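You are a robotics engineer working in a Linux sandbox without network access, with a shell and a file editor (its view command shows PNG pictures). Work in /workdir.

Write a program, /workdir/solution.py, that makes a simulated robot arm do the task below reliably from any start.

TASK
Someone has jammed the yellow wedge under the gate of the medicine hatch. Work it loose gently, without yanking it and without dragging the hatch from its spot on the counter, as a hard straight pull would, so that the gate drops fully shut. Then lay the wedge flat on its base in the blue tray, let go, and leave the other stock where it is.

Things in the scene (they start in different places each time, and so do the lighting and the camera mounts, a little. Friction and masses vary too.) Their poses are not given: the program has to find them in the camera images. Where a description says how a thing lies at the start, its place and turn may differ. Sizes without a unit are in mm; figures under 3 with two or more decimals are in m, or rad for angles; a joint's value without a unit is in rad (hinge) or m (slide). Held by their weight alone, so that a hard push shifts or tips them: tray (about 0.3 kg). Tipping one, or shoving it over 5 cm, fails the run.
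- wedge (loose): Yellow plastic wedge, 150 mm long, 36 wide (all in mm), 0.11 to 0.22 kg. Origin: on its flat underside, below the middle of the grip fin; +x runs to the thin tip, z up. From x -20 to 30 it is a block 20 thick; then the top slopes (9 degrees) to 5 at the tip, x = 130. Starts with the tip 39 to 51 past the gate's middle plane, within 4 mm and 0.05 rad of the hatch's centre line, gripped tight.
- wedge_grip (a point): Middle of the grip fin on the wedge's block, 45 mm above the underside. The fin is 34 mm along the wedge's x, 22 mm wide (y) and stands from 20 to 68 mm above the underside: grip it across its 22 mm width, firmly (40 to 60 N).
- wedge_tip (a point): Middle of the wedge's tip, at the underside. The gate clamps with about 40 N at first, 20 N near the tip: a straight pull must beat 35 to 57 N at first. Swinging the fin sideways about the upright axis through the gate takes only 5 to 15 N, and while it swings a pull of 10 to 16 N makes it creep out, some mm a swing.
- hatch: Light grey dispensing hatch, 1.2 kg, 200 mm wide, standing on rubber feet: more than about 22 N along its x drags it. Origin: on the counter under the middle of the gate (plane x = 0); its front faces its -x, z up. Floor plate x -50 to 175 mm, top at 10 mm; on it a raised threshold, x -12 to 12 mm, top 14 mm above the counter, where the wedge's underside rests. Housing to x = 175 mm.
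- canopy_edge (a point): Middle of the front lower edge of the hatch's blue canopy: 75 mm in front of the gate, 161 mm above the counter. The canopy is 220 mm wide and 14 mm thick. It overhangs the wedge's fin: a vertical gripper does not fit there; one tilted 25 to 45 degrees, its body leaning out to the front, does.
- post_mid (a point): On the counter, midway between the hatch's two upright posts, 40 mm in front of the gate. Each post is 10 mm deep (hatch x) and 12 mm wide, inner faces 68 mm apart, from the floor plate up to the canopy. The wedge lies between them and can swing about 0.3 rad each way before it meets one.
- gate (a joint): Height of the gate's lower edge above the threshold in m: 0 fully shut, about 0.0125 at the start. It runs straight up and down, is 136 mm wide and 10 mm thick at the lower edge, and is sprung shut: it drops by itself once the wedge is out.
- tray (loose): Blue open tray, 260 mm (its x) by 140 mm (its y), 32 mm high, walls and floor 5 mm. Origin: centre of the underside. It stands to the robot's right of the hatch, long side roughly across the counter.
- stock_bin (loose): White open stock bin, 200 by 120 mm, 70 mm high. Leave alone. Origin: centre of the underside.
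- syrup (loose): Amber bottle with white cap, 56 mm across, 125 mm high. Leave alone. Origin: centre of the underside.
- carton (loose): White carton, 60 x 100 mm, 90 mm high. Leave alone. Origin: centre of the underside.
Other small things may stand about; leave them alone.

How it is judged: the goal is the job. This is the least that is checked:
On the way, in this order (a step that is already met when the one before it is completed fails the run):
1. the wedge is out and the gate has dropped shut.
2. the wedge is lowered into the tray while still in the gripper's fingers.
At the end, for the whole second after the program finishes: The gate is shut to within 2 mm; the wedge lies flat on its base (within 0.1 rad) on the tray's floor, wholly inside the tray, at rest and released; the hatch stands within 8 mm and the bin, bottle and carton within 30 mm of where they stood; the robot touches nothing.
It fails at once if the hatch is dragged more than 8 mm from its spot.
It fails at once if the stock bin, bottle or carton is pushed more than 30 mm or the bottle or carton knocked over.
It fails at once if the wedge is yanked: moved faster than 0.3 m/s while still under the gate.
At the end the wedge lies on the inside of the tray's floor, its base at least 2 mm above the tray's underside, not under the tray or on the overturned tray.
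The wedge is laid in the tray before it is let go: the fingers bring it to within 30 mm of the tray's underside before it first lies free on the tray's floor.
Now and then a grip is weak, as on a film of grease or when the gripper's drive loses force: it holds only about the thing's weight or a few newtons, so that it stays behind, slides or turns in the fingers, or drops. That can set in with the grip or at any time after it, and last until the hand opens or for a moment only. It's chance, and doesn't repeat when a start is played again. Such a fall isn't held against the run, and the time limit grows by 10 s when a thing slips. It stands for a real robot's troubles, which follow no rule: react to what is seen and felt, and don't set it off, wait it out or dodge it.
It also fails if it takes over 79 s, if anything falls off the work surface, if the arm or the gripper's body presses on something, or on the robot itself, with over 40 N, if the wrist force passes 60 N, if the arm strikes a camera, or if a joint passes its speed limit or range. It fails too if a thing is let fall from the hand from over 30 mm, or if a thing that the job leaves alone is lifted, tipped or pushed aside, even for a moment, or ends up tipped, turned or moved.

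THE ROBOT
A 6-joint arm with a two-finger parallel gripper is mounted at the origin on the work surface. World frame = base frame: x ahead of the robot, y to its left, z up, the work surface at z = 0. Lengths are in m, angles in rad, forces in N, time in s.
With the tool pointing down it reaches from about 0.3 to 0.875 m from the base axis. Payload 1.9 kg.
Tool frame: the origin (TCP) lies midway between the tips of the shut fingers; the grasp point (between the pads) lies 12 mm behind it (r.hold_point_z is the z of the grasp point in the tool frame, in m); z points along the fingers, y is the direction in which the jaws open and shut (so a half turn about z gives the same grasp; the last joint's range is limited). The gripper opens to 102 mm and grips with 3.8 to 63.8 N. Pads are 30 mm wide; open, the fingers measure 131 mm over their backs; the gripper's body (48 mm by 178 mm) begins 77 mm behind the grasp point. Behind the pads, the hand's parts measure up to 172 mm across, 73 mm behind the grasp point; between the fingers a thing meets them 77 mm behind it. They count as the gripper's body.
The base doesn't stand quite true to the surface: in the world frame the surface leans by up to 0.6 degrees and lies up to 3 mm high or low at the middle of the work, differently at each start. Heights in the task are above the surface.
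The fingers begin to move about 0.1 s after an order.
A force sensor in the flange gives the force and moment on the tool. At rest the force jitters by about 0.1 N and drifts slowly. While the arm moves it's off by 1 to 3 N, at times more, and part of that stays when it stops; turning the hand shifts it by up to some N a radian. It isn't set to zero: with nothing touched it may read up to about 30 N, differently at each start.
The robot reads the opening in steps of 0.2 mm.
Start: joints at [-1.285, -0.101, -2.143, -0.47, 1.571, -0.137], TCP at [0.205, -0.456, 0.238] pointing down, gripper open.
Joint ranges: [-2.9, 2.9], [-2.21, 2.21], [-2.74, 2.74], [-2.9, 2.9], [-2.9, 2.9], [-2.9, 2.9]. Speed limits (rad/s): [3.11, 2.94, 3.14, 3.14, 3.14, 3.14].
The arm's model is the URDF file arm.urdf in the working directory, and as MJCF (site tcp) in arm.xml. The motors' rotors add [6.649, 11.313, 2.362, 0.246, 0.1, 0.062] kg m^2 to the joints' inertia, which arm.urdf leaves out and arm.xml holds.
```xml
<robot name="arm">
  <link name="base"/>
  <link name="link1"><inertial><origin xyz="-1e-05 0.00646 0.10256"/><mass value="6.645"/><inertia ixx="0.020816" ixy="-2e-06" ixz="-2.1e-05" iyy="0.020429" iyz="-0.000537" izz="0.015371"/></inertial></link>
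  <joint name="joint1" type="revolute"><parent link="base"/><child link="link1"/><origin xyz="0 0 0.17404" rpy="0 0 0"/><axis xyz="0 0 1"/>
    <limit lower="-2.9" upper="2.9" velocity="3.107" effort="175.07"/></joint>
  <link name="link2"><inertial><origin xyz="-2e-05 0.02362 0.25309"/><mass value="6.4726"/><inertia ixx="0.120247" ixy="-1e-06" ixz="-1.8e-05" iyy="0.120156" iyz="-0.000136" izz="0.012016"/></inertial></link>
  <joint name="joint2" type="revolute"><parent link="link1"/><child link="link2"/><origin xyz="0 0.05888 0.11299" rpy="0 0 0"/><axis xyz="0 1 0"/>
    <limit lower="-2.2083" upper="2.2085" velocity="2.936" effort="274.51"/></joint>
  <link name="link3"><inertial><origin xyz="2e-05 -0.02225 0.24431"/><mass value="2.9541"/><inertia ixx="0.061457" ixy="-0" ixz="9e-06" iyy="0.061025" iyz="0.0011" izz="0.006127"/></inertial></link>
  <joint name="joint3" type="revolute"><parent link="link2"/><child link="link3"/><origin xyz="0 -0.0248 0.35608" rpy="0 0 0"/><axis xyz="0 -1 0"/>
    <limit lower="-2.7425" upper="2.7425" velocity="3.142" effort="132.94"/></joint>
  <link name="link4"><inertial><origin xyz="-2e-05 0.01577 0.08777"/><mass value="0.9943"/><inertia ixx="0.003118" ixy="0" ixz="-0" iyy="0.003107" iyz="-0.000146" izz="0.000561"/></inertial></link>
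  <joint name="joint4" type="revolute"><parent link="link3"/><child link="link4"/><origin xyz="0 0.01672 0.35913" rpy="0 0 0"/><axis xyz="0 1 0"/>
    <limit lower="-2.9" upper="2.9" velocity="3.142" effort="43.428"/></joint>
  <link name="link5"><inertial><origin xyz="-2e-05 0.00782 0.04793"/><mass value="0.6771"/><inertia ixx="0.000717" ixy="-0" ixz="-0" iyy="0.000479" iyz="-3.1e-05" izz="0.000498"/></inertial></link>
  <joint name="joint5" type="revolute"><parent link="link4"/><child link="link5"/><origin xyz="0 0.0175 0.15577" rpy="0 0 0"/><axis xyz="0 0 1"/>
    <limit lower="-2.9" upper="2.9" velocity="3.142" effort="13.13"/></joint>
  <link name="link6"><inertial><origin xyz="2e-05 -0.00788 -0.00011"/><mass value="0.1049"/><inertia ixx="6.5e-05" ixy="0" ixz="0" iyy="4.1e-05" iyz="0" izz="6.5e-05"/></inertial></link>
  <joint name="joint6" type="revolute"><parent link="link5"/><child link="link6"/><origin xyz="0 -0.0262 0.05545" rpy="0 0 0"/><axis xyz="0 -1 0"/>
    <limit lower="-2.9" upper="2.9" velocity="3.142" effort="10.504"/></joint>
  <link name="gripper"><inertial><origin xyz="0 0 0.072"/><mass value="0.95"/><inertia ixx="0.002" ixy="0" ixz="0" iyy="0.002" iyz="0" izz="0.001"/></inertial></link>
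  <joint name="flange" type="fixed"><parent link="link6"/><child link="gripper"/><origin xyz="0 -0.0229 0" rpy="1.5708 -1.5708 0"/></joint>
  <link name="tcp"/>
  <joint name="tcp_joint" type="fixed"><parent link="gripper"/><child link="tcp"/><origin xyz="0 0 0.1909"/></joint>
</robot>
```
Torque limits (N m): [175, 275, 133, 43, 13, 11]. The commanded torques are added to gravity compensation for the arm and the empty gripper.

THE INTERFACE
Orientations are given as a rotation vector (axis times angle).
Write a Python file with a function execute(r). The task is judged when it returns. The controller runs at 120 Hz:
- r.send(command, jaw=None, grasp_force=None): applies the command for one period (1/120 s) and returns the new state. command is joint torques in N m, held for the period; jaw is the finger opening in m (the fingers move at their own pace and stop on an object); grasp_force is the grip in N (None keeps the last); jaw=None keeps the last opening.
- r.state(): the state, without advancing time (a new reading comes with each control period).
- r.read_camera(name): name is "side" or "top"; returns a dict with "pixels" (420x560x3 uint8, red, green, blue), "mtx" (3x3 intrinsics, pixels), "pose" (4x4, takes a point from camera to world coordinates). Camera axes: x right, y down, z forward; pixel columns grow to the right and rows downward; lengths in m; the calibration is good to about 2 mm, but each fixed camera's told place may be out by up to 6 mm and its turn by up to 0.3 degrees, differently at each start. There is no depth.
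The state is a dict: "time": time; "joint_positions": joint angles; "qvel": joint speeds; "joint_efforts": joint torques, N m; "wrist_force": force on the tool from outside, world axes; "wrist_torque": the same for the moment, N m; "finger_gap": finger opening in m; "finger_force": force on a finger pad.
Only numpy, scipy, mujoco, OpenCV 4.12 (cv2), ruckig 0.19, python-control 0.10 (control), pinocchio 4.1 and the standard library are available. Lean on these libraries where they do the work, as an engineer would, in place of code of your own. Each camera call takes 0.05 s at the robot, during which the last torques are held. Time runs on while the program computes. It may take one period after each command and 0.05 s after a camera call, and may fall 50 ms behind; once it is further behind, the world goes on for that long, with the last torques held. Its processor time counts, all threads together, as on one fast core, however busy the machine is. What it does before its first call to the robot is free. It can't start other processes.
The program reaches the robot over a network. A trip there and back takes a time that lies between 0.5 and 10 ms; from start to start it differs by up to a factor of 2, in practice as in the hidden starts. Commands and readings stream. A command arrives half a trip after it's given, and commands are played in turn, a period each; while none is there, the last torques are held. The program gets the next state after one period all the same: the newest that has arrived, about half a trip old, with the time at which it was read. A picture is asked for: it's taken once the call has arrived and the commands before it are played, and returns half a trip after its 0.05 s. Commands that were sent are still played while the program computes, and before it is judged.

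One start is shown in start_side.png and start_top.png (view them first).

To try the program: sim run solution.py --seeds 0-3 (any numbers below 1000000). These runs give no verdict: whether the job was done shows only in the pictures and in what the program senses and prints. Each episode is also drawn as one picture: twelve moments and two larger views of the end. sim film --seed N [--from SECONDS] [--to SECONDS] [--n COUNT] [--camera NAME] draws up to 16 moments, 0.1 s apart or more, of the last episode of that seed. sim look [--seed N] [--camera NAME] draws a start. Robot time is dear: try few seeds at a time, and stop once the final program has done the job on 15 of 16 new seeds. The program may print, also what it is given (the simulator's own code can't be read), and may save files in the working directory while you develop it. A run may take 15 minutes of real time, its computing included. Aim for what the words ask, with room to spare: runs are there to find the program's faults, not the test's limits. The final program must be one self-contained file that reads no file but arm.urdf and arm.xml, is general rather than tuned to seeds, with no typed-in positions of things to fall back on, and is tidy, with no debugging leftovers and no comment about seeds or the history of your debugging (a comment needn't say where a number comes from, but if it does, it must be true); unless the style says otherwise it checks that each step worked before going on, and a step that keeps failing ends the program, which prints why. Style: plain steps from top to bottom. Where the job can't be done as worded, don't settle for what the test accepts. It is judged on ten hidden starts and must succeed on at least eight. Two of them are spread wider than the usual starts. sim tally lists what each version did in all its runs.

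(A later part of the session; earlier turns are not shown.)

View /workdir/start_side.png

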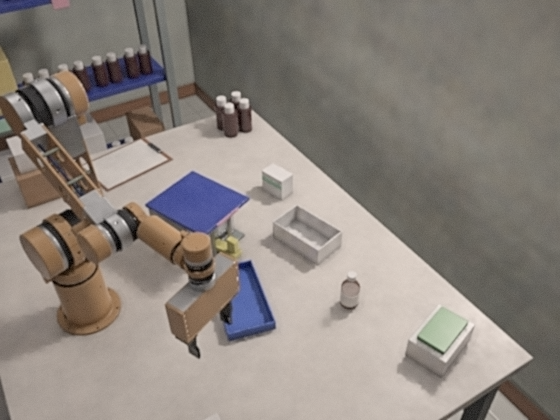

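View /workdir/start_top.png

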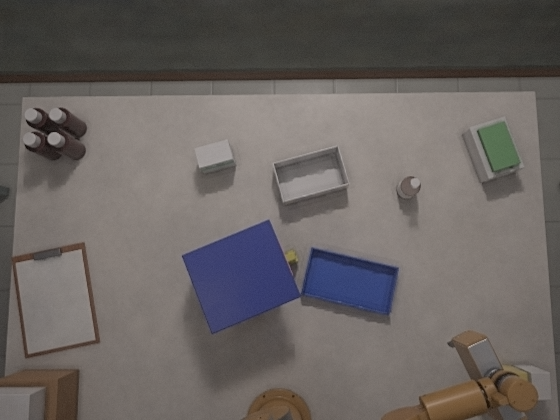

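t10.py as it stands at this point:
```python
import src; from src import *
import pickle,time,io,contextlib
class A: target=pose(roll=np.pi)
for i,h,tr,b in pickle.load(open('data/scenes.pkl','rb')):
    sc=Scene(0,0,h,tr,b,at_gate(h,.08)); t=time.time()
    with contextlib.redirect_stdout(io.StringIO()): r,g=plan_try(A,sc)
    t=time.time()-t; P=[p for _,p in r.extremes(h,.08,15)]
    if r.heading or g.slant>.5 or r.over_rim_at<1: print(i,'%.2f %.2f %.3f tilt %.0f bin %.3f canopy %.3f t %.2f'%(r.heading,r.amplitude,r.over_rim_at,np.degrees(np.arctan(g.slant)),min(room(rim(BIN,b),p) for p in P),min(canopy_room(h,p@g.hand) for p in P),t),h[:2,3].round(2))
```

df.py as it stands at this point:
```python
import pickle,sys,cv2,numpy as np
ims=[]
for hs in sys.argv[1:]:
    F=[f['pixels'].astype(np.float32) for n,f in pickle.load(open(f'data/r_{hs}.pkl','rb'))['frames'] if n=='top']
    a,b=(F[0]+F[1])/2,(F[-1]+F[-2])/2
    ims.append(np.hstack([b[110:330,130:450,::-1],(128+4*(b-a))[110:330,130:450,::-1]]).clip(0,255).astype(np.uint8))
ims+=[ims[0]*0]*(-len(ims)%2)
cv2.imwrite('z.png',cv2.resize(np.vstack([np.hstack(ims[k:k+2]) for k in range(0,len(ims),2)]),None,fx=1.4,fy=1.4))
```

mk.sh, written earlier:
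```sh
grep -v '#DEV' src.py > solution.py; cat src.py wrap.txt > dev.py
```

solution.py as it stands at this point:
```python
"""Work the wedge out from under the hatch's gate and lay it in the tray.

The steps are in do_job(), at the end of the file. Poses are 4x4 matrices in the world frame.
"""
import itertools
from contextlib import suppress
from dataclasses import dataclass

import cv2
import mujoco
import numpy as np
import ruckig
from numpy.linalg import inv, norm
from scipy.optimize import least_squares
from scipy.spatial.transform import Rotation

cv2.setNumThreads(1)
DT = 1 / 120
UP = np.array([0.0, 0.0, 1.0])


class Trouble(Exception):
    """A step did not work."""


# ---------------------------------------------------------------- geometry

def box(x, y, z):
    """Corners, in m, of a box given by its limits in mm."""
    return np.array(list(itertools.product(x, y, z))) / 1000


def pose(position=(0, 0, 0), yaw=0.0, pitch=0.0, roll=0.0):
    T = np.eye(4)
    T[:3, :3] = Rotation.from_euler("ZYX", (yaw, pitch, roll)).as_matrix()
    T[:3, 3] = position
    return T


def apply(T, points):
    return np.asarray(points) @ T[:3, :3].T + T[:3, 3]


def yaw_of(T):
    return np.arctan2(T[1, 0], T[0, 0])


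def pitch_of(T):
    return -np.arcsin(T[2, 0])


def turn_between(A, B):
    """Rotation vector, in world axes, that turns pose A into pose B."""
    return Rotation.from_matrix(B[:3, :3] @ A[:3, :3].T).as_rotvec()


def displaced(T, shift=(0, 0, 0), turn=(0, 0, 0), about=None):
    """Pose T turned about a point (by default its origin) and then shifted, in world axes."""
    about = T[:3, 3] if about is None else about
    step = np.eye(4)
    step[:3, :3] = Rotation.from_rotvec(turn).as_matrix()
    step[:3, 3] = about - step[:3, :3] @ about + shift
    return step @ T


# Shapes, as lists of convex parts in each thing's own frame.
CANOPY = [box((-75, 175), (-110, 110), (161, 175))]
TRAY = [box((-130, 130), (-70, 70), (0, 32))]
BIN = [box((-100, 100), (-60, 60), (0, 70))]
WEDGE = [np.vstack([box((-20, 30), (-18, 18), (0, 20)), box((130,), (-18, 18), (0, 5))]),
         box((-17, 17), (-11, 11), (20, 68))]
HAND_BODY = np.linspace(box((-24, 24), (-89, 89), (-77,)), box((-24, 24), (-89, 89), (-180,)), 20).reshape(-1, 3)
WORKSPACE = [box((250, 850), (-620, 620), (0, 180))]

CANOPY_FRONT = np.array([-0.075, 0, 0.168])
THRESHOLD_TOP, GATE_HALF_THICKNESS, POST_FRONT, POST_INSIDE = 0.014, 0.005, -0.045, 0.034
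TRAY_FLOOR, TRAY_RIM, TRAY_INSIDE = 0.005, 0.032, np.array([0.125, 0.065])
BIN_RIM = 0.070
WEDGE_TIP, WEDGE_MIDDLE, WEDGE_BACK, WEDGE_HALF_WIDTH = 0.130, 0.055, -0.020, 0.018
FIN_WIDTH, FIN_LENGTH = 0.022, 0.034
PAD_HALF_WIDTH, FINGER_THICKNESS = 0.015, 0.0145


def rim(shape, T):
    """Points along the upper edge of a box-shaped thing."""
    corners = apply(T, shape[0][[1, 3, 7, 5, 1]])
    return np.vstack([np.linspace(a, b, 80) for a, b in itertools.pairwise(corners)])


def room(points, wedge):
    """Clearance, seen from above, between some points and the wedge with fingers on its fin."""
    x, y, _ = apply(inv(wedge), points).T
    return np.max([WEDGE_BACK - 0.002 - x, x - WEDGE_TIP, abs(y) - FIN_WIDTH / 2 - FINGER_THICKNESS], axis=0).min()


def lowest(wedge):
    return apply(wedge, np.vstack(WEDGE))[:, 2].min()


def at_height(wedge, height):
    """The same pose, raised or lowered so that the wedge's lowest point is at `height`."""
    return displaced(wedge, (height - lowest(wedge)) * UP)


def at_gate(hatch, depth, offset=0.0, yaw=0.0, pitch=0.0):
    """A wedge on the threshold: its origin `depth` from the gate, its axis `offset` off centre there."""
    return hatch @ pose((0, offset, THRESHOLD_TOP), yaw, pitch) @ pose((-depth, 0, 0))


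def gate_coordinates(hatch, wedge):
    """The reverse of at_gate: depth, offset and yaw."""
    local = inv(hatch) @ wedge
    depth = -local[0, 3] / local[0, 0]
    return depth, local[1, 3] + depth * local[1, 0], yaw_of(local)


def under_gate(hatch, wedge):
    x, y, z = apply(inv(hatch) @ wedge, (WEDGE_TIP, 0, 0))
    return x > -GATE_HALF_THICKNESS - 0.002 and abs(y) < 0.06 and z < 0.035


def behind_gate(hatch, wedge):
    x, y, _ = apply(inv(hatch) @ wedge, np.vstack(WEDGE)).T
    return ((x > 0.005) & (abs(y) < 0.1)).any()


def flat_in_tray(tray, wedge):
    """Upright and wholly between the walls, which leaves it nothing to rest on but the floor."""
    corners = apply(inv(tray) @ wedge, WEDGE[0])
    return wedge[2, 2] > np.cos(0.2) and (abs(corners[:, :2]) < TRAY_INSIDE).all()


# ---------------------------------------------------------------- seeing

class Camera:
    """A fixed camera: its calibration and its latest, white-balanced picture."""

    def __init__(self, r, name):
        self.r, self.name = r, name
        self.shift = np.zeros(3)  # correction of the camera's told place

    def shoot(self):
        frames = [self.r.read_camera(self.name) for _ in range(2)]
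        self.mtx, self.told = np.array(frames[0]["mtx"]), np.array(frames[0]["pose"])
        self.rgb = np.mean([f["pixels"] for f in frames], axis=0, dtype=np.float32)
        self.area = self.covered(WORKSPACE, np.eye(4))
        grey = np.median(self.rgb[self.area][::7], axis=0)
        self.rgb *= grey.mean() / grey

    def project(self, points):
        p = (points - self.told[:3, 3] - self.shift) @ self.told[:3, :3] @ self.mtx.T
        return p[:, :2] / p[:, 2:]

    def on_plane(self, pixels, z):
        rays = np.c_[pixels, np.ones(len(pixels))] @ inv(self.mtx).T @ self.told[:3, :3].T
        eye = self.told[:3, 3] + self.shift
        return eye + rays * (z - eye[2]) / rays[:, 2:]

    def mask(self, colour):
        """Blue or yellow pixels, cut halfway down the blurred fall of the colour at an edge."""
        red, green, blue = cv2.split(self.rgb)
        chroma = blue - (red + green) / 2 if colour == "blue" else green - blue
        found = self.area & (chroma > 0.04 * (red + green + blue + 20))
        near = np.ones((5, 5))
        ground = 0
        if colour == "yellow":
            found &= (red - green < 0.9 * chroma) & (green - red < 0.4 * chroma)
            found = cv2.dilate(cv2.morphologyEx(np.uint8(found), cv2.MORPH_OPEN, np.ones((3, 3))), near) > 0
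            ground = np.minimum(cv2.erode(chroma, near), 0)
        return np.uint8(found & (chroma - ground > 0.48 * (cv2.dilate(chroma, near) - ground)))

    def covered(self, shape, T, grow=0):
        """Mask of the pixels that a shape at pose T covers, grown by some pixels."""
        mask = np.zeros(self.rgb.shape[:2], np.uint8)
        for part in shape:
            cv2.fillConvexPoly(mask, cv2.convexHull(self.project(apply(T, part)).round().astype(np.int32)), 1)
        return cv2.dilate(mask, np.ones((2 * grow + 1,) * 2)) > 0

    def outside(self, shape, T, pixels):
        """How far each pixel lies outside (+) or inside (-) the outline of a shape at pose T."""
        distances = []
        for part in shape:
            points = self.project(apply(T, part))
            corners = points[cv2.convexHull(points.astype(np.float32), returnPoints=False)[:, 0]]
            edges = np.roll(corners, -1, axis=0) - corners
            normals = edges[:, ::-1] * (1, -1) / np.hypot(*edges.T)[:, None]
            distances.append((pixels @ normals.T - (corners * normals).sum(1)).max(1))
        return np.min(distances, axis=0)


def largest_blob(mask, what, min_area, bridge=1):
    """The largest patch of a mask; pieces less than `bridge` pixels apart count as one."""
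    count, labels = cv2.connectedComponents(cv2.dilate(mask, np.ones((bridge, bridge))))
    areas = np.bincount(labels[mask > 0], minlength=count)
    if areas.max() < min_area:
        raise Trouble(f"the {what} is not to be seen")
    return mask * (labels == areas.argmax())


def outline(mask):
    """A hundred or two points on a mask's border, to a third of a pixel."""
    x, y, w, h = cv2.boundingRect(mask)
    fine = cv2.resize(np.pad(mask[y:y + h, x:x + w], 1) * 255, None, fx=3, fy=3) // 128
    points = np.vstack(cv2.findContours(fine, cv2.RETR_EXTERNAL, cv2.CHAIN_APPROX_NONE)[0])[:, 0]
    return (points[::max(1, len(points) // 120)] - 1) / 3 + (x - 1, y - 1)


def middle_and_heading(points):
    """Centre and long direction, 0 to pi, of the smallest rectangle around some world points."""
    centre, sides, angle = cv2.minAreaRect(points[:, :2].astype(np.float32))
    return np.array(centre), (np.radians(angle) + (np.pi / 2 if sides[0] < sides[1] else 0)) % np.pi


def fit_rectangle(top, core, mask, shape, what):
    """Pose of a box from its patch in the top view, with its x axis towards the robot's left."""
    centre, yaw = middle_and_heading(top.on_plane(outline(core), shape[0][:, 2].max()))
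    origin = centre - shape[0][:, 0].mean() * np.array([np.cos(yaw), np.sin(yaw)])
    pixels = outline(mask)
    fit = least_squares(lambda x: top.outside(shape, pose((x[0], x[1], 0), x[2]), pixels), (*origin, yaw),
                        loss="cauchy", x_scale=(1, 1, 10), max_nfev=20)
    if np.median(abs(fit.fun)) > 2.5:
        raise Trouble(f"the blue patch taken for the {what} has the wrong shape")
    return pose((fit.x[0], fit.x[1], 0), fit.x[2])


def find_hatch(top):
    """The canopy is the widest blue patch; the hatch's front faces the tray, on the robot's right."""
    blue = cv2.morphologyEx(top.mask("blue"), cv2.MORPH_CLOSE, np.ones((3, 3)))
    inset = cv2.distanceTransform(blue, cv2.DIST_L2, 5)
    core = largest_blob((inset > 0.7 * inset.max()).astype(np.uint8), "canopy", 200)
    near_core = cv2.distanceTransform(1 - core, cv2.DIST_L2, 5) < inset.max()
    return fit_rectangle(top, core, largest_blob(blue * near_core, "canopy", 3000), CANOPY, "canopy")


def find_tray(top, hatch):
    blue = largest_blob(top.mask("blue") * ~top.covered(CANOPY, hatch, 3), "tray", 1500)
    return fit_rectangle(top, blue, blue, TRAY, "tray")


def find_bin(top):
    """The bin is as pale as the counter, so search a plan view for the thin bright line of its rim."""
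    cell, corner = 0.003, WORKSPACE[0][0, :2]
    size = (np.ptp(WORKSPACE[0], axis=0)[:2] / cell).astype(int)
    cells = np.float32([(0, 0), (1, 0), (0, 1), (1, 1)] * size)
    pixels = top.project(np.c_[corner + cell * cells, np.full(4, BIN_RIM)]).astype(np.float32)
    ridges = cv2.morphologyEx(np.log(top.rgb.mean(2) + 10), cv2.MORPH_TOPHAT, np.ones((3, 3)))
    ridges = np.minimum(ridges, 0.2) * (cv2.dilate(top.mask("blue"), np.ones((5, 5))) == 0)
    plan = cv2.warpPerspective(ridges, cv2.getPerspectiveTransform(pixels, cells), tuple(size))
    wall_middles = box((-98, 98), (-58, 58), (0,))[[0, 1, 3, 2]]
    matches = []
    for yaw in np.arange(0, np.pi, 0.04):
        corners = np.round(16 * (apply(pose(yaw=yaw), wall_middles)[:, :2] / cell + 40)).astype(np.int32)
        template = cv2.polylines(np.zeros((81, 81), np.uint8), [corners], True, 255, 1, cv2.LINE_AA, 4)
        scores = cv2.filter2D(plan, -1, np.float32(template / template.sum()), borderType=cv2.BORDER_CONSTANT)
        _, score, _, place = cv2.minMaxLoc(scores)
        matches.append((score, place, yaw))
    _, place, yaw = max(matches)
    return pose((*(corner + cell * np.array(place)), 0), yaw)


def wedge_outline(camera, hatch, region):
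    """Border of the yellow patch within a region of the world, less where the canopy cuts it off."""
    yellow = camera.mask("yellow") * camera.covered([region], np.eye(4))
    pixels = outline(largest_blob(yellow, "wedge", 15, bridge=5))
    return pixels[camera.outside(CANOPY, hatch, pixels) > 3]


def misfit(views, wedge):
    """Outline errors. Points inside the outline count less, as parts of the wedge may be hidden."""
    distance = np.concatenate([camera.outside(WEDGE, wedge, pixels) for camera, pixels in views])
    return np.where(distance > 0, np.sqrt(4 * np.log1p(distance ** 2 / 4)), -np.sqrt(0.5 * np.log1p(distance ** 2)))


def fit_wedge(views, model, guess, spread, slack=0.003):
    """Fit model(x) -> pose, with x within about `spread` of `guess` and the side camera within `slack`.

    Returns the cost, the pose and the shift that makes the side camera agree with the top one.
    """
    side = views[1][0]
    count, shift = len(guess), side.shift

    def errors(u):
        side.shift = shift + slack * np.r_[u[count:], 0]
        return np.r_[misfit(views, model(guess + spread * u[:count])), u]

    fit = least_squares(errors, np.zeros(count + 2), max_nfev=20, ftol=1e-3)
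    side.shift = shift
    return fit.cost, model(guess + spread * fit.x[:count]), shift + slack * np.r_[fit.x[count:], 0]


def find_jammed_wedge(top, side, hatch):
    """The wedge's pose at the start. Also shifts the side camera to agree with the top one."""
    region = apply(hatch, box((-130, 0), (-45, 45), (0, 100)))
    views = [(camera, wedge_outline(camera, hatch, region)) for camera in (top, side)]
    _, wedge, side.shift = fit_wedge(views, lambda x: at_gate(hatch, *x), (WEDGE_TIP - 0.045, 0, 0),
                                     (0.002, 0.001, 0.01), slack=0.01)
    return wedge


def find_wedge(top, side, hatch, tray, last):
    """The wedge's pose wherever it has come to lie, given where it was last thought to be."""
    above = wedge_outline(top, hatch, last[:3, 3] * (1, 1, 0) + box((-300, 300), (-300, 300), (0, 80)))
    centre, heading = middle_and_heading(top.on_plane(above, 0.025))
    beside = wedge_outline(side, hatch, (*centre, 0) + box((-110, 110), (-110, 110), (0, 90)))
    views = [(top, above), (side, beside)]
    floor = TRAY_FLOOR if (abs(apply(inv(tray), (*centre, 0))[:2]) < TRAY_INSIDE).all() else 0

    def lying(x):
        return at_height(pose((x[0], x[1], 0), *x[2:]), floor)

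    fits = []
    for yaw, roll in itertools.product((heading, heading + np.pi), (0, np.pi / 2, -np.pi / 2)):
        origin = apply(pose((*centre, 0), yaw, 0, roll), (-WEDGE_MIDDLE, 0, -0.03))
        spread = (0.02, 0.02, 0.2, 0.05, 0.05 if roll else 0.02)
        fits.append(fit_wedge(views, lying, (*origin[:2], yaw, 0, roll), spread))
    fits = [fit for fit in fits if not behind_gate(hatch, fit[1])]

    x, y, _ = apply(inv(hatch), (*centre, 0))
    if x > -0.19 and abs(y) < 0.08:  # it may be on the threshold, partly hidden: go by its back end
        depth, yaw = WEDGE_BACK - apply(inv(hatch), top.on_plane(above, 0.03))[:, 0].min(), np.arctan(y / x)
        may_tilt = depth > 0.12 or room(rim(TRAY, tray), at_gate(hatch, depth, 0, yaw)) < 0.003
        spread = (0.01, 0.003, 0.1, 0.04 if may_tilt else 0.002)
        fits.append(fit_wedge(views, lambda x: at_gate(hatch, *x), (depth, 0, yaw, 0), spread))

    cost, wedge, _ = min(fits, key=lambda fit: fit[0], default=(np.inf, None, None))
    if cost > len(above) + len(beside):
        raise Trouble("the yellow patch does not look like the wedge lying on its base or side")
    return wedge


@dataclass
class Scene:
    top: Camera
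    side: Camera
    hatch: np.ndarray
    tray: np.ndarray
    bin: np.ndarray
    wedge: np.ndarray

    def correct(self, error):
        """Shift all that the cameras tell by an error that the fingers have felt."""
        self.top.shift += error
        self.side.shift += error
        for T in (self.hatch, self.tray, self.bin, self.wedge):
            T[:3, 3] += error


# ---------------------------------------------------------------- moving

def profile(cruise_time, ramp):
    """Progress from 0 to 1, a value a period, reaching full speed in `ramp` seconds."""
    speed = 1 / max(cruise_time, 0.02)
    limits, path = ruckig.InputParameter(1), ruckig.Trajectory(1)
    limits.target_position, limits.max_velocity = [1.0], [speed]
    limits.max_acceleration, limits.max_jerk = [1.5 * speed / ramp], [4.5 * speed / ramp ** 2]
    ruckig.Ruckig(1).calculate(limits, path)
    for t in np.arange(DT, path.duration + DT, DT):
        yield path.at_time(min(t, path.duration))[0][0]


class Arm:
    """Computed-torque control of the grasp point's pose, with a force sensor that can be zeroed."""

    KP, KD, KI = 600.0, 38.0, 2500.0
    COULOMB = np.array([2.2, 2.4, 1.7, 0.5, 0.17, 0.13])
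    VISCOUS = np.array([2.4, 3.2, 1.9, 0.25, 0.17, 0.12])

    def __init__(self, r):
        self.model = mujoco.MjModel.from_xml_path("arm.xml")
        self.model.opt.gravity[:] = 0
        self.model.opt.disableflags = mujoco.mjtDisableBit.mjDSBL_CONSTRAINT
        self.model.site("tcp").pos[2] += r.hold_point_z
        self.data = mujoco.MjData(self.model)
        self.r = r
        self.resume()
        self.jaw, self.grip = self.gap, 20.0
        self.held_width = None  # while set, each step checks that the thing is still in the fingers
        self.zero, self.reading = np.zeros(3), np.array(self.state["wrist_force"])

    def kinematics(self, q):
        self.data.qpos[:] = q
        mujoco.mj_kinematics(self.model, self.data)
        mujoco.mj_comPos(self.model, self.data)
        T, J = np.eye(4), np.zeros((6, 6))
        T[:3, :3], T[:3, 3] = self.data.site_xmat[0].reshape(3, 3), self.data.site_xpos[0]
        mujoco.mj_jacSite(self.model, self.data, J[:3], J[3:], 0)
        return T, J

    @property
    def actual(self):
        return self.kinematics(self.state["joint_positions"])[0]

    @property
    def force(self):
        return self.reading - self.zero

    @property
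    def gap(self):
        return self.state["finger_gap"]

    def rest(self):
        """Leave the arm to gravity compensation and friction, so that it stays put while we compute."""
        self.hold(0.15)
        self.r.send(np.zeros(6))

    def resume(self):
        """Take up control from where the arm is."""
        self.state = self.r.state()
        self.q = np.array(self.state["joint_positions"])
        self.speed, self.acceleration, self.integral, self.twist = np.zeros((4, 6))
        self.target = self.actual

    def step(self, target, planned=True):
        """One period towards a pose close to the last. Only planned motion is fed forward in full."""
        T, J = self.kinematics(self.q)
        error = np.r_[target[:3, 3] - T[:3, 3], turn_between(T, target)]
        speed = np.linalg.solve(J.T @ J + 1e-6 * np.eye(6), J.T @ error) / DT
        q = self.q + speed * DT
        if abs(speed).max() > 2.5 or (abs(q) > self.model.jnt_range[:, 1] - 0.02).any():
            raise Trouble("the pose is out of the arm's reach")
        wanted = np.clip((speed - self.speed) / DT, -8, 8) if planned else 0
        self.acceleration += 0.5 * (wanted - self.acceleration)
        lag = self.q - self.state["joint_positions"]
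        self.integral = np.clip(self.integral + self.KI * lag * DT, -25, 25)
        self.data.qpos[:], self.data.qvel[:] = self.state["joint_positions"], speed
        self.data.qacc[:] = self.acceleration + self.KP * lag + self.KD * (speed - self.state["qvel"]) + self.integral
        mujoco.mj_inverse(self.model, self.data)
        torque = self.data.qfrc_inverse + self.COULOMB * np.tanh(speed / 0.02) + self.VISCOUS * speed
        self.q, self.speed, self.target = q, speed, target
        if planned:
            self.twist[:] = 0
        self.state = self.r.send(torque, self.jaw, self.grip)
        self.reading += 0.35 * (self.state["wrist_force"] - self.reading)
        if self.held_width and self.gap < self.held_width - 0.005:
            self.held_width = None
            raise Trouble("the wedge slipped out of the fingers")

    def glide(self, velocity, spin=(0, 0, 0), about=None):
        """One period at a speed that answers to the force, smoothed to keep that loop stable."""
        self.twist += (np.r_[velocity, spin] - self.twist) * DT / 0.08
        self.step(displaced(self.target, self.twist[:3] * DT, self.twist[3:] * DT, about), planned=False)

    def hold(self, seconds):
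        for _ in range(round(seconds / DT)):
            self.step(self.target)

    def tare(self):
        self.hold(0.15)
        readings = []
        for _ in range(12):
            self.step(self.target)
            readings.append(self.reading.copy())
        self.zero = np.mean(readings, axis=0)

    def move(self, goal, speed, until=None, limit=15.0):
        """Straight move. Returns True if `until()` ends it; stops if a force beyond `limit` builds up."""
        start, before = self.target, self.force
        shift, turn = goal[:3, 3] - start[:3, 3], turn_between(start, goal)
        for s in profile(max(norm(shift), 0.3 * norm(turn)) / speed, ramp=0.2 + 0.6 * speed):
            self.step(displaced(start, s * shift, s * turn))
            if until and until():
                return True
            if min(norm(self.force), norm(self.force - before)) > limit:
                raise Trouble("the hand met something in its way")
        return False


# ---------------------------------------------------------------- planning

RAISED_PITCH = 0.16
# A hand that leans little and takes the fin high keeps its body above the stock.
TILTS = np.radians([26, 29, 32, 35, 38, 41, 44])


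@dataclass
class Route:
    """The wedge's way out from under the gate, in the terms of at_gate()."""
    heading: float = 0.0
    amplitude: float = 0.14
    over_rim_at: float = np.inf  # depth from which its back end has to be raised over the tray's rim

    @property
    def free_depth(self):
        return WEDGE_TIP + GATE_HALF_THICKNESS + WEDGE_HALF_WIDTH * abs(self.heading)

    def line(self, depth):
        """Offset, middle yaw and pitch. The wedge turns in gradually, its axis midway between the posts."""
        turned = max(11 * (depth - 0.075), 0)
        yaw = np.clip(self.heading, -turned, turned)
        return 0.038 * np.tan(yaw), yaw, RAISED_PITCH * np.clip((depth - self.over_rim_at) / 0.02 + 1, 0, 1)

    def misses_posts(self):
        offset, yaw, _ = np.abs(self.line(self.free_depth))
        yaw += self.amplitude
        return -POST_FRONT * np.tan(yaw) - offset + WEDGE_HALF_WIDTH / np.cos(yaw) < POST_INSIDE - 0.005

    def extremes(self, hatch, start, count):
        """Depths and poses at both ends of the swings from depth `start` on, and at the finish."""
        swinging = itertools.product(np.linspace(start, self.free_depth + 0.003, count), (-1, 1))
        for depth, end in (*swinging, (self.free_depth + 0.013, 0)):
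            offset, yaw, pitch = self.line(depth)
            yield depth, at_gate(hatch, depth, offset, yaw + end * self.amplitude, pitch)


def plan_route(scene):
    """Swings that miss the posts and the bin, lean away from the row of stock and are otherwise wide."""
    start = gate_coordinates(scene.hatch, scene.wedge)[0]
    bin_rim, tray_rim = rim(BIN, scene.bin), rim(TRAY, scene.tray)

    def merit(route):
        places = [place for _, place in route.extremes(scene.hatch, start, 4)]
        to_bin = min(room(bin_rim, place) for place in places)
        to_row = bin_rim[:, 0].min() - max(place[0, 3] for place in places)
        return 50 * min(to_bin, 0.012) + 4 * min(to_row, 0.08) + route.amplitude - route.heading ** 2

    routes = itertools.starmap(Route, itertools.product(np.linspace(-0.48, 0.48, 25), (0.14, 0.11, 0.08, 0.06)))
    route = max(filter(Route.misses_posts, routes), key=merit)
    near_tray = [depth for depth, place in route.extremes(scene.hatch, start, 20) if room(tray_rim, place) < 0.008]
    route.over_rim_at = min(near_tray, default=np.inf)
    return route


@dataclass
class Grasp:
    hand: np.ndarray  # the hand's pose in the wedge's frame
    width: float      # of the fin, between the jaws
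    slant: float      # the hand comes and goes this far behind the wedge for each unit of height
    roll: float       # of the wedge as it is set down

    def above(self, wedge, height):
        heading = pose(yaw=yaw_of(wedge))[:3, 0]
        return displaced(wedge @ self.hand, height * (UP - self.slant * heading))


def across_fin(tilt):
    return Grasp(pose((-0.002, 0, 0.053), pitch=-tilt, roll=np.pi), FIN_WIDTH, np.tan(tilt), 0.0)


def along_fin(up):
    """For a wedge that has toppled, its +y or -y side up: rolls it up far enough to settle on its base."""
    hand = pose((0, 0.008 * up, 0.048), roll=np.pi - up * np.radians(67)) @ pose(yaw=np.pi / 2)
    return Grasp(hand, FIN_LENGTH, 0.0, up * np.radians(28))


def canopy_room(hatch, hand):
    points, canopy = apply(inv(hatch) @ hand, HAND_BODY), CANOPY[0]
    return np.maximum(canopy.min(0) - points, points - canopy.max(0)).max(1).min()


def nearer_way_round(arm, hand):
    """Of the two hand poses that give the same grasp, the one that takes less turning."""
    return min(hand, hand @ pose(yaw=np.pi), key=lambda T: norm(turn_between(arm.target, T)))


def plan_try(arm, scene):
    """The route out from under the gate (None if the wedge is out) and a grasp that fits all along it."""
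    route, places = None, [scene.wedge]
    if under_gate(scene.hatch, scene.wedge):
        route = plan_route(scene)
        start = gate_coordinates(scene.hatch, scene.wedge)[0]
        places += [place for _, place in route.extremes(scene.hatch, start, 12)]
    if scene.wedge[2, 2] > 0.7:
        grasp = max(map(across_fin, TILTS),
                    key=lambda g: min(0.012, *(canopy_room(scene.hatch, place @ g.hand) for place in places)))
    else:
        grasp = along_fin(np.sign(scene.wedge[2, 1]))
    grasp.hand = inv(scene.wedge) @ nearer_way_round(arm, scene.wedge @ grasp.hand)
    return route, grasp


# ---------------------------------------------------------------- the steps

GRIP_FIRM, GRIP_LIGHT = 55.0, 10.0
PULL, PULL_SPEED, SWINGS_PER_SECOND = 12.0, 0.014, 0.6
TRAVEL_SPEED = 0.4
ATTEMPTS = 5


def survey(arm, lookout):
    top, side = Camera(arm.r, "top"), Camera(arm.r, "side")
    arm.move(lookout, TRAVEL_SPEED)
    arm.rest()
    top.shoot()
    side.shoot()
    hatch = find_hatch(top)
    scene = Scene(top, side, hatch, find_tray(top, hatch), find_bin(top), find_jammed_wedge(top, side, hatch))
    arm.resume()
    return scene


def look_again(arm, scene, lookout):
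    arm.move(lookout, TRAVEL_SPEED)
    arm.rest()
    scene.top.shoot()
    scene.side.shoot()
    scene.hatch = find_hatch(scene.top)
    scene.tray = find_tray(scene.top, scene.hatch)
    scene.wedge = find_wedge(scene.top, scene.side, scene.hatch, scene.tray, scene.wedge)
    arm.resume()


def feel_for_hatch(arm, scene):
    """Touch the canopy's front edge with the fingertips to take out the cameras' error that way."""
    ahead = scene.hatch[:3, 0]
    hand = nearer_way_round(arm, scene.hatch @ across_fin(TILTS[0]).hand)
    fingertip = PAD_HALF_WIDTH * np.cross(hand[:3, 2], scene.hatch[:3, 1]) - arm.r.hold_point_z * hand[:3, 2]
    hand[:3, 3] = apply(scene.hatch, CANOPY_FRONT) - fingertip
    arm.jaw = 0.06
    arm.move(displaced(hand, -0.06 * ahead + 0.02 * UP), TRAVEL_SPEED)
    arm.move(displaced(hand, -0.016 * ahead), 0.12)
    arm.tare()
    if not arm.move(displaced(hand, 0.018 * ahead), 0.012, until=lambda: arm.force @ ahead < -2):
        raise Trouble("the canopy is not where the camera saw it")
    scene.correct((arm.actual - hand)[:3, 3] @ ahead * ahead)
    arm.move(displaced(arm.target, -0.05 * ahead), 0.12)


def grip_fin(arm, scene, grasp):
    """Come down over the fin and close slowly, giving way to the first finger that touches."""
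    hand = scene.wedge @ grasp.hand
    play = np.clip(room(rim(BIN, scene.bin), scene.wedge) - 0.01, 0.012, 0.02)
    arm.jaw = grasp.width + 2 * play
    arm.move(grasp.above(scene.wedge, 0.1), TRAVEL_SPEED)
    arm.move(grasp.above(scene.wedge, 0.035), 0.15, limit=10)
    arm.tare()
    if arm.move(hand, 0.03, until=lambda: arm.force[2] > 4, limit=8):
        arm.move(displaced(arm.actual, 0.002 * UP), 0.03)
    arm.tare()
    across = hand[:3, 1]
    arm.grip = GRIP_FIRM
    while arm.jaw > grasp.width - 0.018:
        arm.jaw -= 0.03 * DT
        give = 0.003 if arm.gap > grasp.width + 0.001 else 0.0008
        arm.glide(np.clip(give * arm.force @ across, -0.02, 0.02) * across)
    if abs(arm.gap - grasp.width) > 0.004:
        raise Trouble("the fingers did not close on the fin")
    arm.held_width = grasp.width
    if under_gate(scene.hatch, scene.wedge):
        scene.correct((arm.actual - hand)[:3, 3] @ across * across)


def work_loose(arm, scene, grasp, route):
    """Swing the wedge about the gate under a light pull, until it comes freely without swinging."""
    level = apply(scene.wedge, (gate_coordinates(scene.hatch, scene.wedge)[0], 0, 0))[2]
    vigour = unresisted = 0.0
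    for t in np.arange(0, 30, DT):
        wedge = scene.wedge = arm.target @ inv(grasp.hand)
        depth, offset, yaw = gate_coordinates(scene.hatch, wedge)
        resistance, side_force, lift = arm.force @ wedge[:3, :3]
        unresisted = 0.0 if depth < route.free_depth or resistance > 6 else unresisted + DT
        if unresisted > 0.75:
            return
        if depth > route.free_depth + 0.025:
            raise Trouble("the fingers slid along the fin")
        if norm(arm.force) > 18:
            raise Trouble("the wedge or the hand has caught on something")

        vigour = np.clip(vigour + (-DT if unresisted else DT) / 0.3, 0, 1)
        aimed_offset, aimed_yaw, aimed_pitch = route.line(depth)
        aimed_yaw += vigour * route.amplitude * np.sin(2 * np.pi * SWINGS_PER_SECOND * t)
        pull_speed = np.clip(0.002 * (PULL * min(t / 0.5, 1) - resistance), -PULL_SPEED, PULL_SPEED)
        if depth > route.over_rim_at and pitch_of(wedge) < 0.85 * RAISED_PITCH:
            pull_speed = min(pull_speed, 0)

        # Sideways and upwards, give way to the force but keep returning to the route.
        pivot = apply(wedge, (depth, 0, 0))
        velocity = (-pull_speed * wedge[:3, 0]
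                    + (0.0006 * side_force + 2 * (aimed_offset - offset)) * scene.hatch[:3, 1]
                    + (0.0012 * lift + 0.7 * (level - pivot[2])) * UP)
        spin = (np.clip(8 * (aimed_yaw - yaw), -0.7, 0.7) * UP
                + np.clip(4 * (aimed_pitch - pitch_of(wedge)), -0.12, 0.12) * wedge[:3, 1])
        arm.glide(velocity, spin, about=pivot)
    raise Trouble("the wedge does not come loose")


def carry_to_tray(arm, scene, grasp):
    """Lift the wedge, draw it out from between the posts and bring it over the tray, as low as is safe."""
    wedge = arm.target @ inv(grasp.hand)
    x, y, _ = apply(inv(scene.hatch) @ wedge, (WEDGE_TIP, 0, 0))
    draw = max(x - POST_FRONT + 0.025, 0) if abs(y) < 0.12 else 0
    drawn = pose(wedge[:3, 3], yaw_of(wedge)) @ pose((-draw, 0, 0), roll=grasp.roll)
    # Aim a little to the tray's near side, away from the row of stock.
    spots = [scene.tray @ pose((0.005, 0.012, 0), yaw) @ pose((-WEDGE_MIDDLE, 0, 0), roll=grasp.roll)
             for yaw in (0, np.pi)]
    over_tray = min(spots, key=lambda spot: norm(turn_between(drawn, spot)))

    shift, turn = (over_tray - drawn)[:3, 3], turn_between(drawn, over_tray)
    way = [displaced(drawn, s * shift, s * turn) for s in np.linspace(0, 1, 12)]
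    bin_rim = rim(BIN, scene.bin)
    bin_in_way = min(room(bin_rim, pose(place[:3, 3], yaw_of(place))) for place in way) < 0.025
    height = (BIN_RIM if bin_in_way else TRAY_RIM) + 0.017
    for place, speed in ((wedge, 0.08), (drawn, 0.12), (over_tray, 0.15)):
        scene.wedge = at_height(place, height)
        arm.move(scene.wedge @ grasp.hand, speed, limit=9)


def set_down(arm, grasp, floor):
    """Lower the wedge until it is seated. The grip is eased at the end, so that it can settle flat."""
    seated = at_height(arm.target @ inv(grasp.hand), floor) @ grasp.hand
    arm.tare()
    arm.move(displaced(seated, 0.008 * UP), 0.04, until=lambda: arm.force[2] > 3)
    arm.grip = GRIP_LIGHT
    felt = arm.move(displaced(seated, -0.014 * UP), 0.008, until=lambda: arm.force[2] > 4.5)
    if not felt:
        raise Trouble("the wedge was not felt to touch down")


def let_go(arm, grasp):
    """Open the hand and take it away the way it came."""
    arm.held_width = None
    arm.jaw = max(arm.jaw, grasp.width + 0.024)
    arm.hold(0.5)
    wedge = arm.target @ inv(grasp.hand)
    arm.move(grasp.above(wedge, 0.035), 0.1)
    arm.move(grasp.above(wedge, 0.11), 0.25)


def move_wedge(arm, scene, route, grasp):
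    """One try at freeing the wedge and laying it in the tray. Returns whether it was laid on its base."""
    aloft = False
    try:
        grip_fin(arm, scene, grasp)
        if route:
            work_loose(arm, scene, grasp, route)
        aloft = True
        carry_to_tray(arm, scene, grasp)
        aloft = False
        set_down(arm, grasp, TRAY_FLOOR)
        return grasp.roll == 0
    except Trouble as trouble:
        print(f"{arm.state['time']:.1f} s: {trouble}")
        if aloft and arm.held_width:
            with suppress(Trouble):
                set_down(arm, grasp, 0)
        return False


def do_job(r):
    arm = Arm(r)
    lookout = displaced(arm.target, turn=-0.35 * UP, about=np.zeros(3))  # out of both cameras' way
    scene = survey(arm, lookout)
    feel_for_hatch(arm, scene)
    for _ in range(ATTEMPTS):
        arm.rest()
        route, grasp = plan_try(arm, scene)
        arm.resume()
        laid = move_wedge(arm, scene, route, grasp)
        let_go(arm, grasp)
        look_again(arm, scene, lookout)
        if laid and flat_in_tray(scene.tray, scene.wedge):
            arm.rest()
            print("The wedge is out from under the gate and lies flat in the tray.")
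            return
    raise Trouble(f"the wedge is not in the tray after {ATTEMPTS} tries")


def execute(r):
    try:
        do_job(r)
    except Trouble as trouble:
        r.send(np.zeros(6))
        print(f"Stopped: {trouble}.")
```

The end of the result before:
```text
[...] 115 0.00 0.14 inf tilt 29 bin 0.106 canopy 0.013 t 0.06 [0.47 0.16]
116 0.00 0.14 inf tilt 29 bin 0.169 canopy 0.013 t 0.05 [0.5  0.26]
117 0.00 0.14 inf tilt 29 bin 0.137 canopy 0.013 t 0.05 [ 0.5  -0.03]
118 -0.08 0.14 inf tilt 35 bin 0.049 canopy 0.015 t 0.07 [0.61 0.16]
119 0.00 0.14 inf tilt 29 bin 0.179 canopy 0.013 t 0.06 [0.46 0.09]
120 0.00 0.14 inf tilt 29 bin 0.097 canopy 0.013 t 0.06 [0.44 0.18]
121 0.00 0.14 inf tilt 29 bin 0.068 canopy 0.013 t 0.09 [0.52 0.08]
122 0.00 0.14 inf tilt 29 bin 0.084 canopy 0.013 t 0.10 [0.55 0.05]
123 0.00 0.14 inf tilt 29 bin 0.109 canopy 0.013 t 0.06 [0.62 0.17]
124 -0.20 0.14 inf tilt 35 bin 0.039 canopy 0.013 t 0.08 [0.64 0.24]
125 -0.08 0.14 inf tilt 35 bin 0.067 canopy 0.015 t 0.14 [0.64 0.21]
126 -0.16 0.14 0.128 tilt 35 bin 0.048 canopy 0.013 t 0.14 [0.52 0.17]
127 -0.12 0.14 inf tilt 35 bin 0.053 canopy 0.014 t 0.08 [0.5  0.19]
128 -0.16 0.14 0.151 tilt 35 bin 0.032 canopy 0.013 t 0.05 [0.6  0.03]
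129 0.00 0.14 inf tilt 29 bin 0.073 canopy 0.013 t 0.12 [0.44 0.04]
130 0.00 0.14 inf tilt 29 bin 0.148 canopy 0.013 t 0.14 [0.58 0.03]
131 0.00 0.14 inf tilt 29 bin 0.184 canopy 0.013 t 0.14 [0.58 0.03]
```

```bash
cd /workdir; python - <<'E'
s=open('src.py').read()
s=s.replace("turned = max(11 * (depth - 0.075), 0)","turned = max(8 * (depth - 0.066) - self.amplitude, 0)")
s=s.replace("The wedge turns in gradually, its axis midway between the posts.","It turns as the canopy gives room, its axis midway between the posts.")
s=s.replace("min(0.012, *(canopy","min(0.009, *(canopy")
open('src.py','w').write(s)
E
sh mk.sh; python t10.py | awk '$6>26 || $8<0.02'; sim run dev.py --seeds 50,97,84,126 | tee o.txt;python df.py $(awk '$1=="log"{print $2}' o.txt)
```

View /workdir/z.png

```text
24 -0.16 0.14 inf tilt 26 bin 0.018 canopy 0.009 t 0.09 [0.57 0.14]
35 -0.20 0.14 inf tilt 26 bin 0.014 canopy 0.009 t 0.09 [0.51 0.05]
37 -0.28 0.06 inf tilt 26 bin 0.013 canopy 0.011 t 0.09 [0.58 0.12]
41 -0.32 0.08 inf tilt 26 bin 0.013 canopy 0.011 t 0.09 [0.65 0.1 ]
50 -0.40 0.06 0.128 tilt 32 bin 0.007 canopy 0.009 t 0.08 [0.59 0.11]
56 -0.28 0.14 inf tilt 26 bin 0.013 canopy 0.009 t 0.09 [0.62 0.06]
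64 -0.12 0.14 inf tilt 26 bin 0.019 canopy 0.009 t 0.09 [0.64 0.04]
78 -0.20 0.14 inf tilt 26 bin 0.018 canopy 0.009 t 0.09 [0.6  0.18]
80 -0.16 0.14 inf tilt 26 bin 0.013 canopy 0.009 t 0.10 [0.62 0.05]
91 -0.08 0.14 inf tilt 26 bin 0.017 canopy 0.009 t 0.09 [0.6  0.16]
92 -0.12 0.14 inf tilt 26 bin 0.013 canopy 0.009 t 0.09 [0.61 0.12]
97 -0.44 0.08 inf tilt 26 bin -0.001 canopy 0.011 t 0.13 [0.61 0.11]
108 -0.08 0.14 inf tilt 26 bin 0.019 canopy 0.009 t 0.05 [0.6  0.12]
seed 50: ran (32.71 s, 0.54 s of it while the program computed)
  peaks (forces smoothed over 0.04 s; joint_speed as a share of its limit): {'wrist_N': 11.36, 'joint_speed': 0.38}
  printed:
    touch 0.0044 side [-0.0026  0.0003  0.    ]
    plan [-0.44   0.06   0.116] 41 [ 0.0829 -0.0001  0.0083]
    grip [-0.0009 -0.0052  0.0004] 0.022401 [ 5.2 -6.2  1.6] 13.2167
    out 0.1569 20.2417
    carry 0.08700000000000001
    down True 0.0003 27.0167
    costs [ 12. 357. 174.  64. 202. 219.] 253
    seen [-0.0486  0.0144  0.0055] [0.001 0.004 0.002] hatch [-0.0001  0.0001] 0.0004
    The wedge is out from under the gate and lies flat in the tray.
    log 40b4d1
seed 97: ran (32.12 s, 0.34 s of it while the program computed)
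  peaks (forces smoothed over 0.04 s; joint_speed as a share of its limit): {'wrist_N': 11.25, 'joint_speed': 0.32}
  printed:
    touch 0.0003 side [-0.0131  0.0014  0.    ]
    plan [-0.44  0.06   inf] 26 [ 0.0845 -0.0013  0.0069]
    grip [-0.0002 -0.0004  0.    ] 0.021717 [ 1.6 -0.2 -2.5] 12.2083
    out 0.1568 19.675
    carry 0.08700000000000001
    down True 0.0011 26.6333
    costs [ 23. 210. 209. 107. 234. 245.] 256
    seen [-0.0485  0.0114  0.0066] [-0.011  0.011  0.015] hatch [-0.0001 -0.0001] 0.0002
    The wedge is out from under the gate and lies flat in the tray.
    log 95fbf3
seed 84: ran (31.8 s, 0.42 s of it while the program computed)
  peaks (forces smoothed over 0.04 s; joint_speed as a share of its limit): {'wrist_N': 8.42, 'joint_speed': 0.32}
  printed:
    touch 0.002 side [-0.0014  0.0005  0.    ]
    plan [-0.2   0.14   inf] 26 [ 0.0833 -0.0004 -0.0274]
    grip [-0.0002  0.0017 -0.0001] 0.021888 [ 0.1 -0.9 -0.5] 12.6417
    out 0.1525 18.3833
    carry 0.08700000000000001
    down True -0.0004 26.325
    costs [ 23. 215. 204. 103. 237. 256.] 257
    seen [-0.0476  0.0101  0.0054] [-0.004  0.001  0.016] hatch [-0.0001 -0.0001] 0.0019
    The wedge is out from under the gate and lies flat in the tray.
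    log 567c1e
seed 126: ran (28.01 s, 0.52 s of it while the program computed)
  peaks (forces smoothed over 0.04 s; joint_speed as a share of its limit): {'wrist_N': 9.2, 'joint_speed': 0.29}
  printed:
    touch 0.0032 side [-0.0055 -0.0003  0.    ]
    plan [-0.16   0.14   0.128] 26 [ 0.0912  0.0015 -0.0166]
    grip [ 0.     -0.      0.0001] 0.021717 [-1.4  1.8 -1. ] 12.425
    out 0.1484 17.275
    carry 0.049
    down True 0.0021 22.4667
    costs [ 16. 220. 174.  35. 187. 206.] 303
    seen [-0.0495  0.0119  0.0091] [0.002 0.03  0.014] hatch [-0.0004  0.0001] -0.0004
    The wedge is out from under the gate and lies flat in the tray.
    log d56e60
seed 50 drawn, picture: /workdir/pics/film_34_50.png
seed 84 drawn, picture: /workdir/pics/film_34_84.png
seed 97 drawn, picture: /workdir/pics/film_34_97.png
seed 126 drawn, picture: /workdir/pics/film_34_126.png
4 run
```

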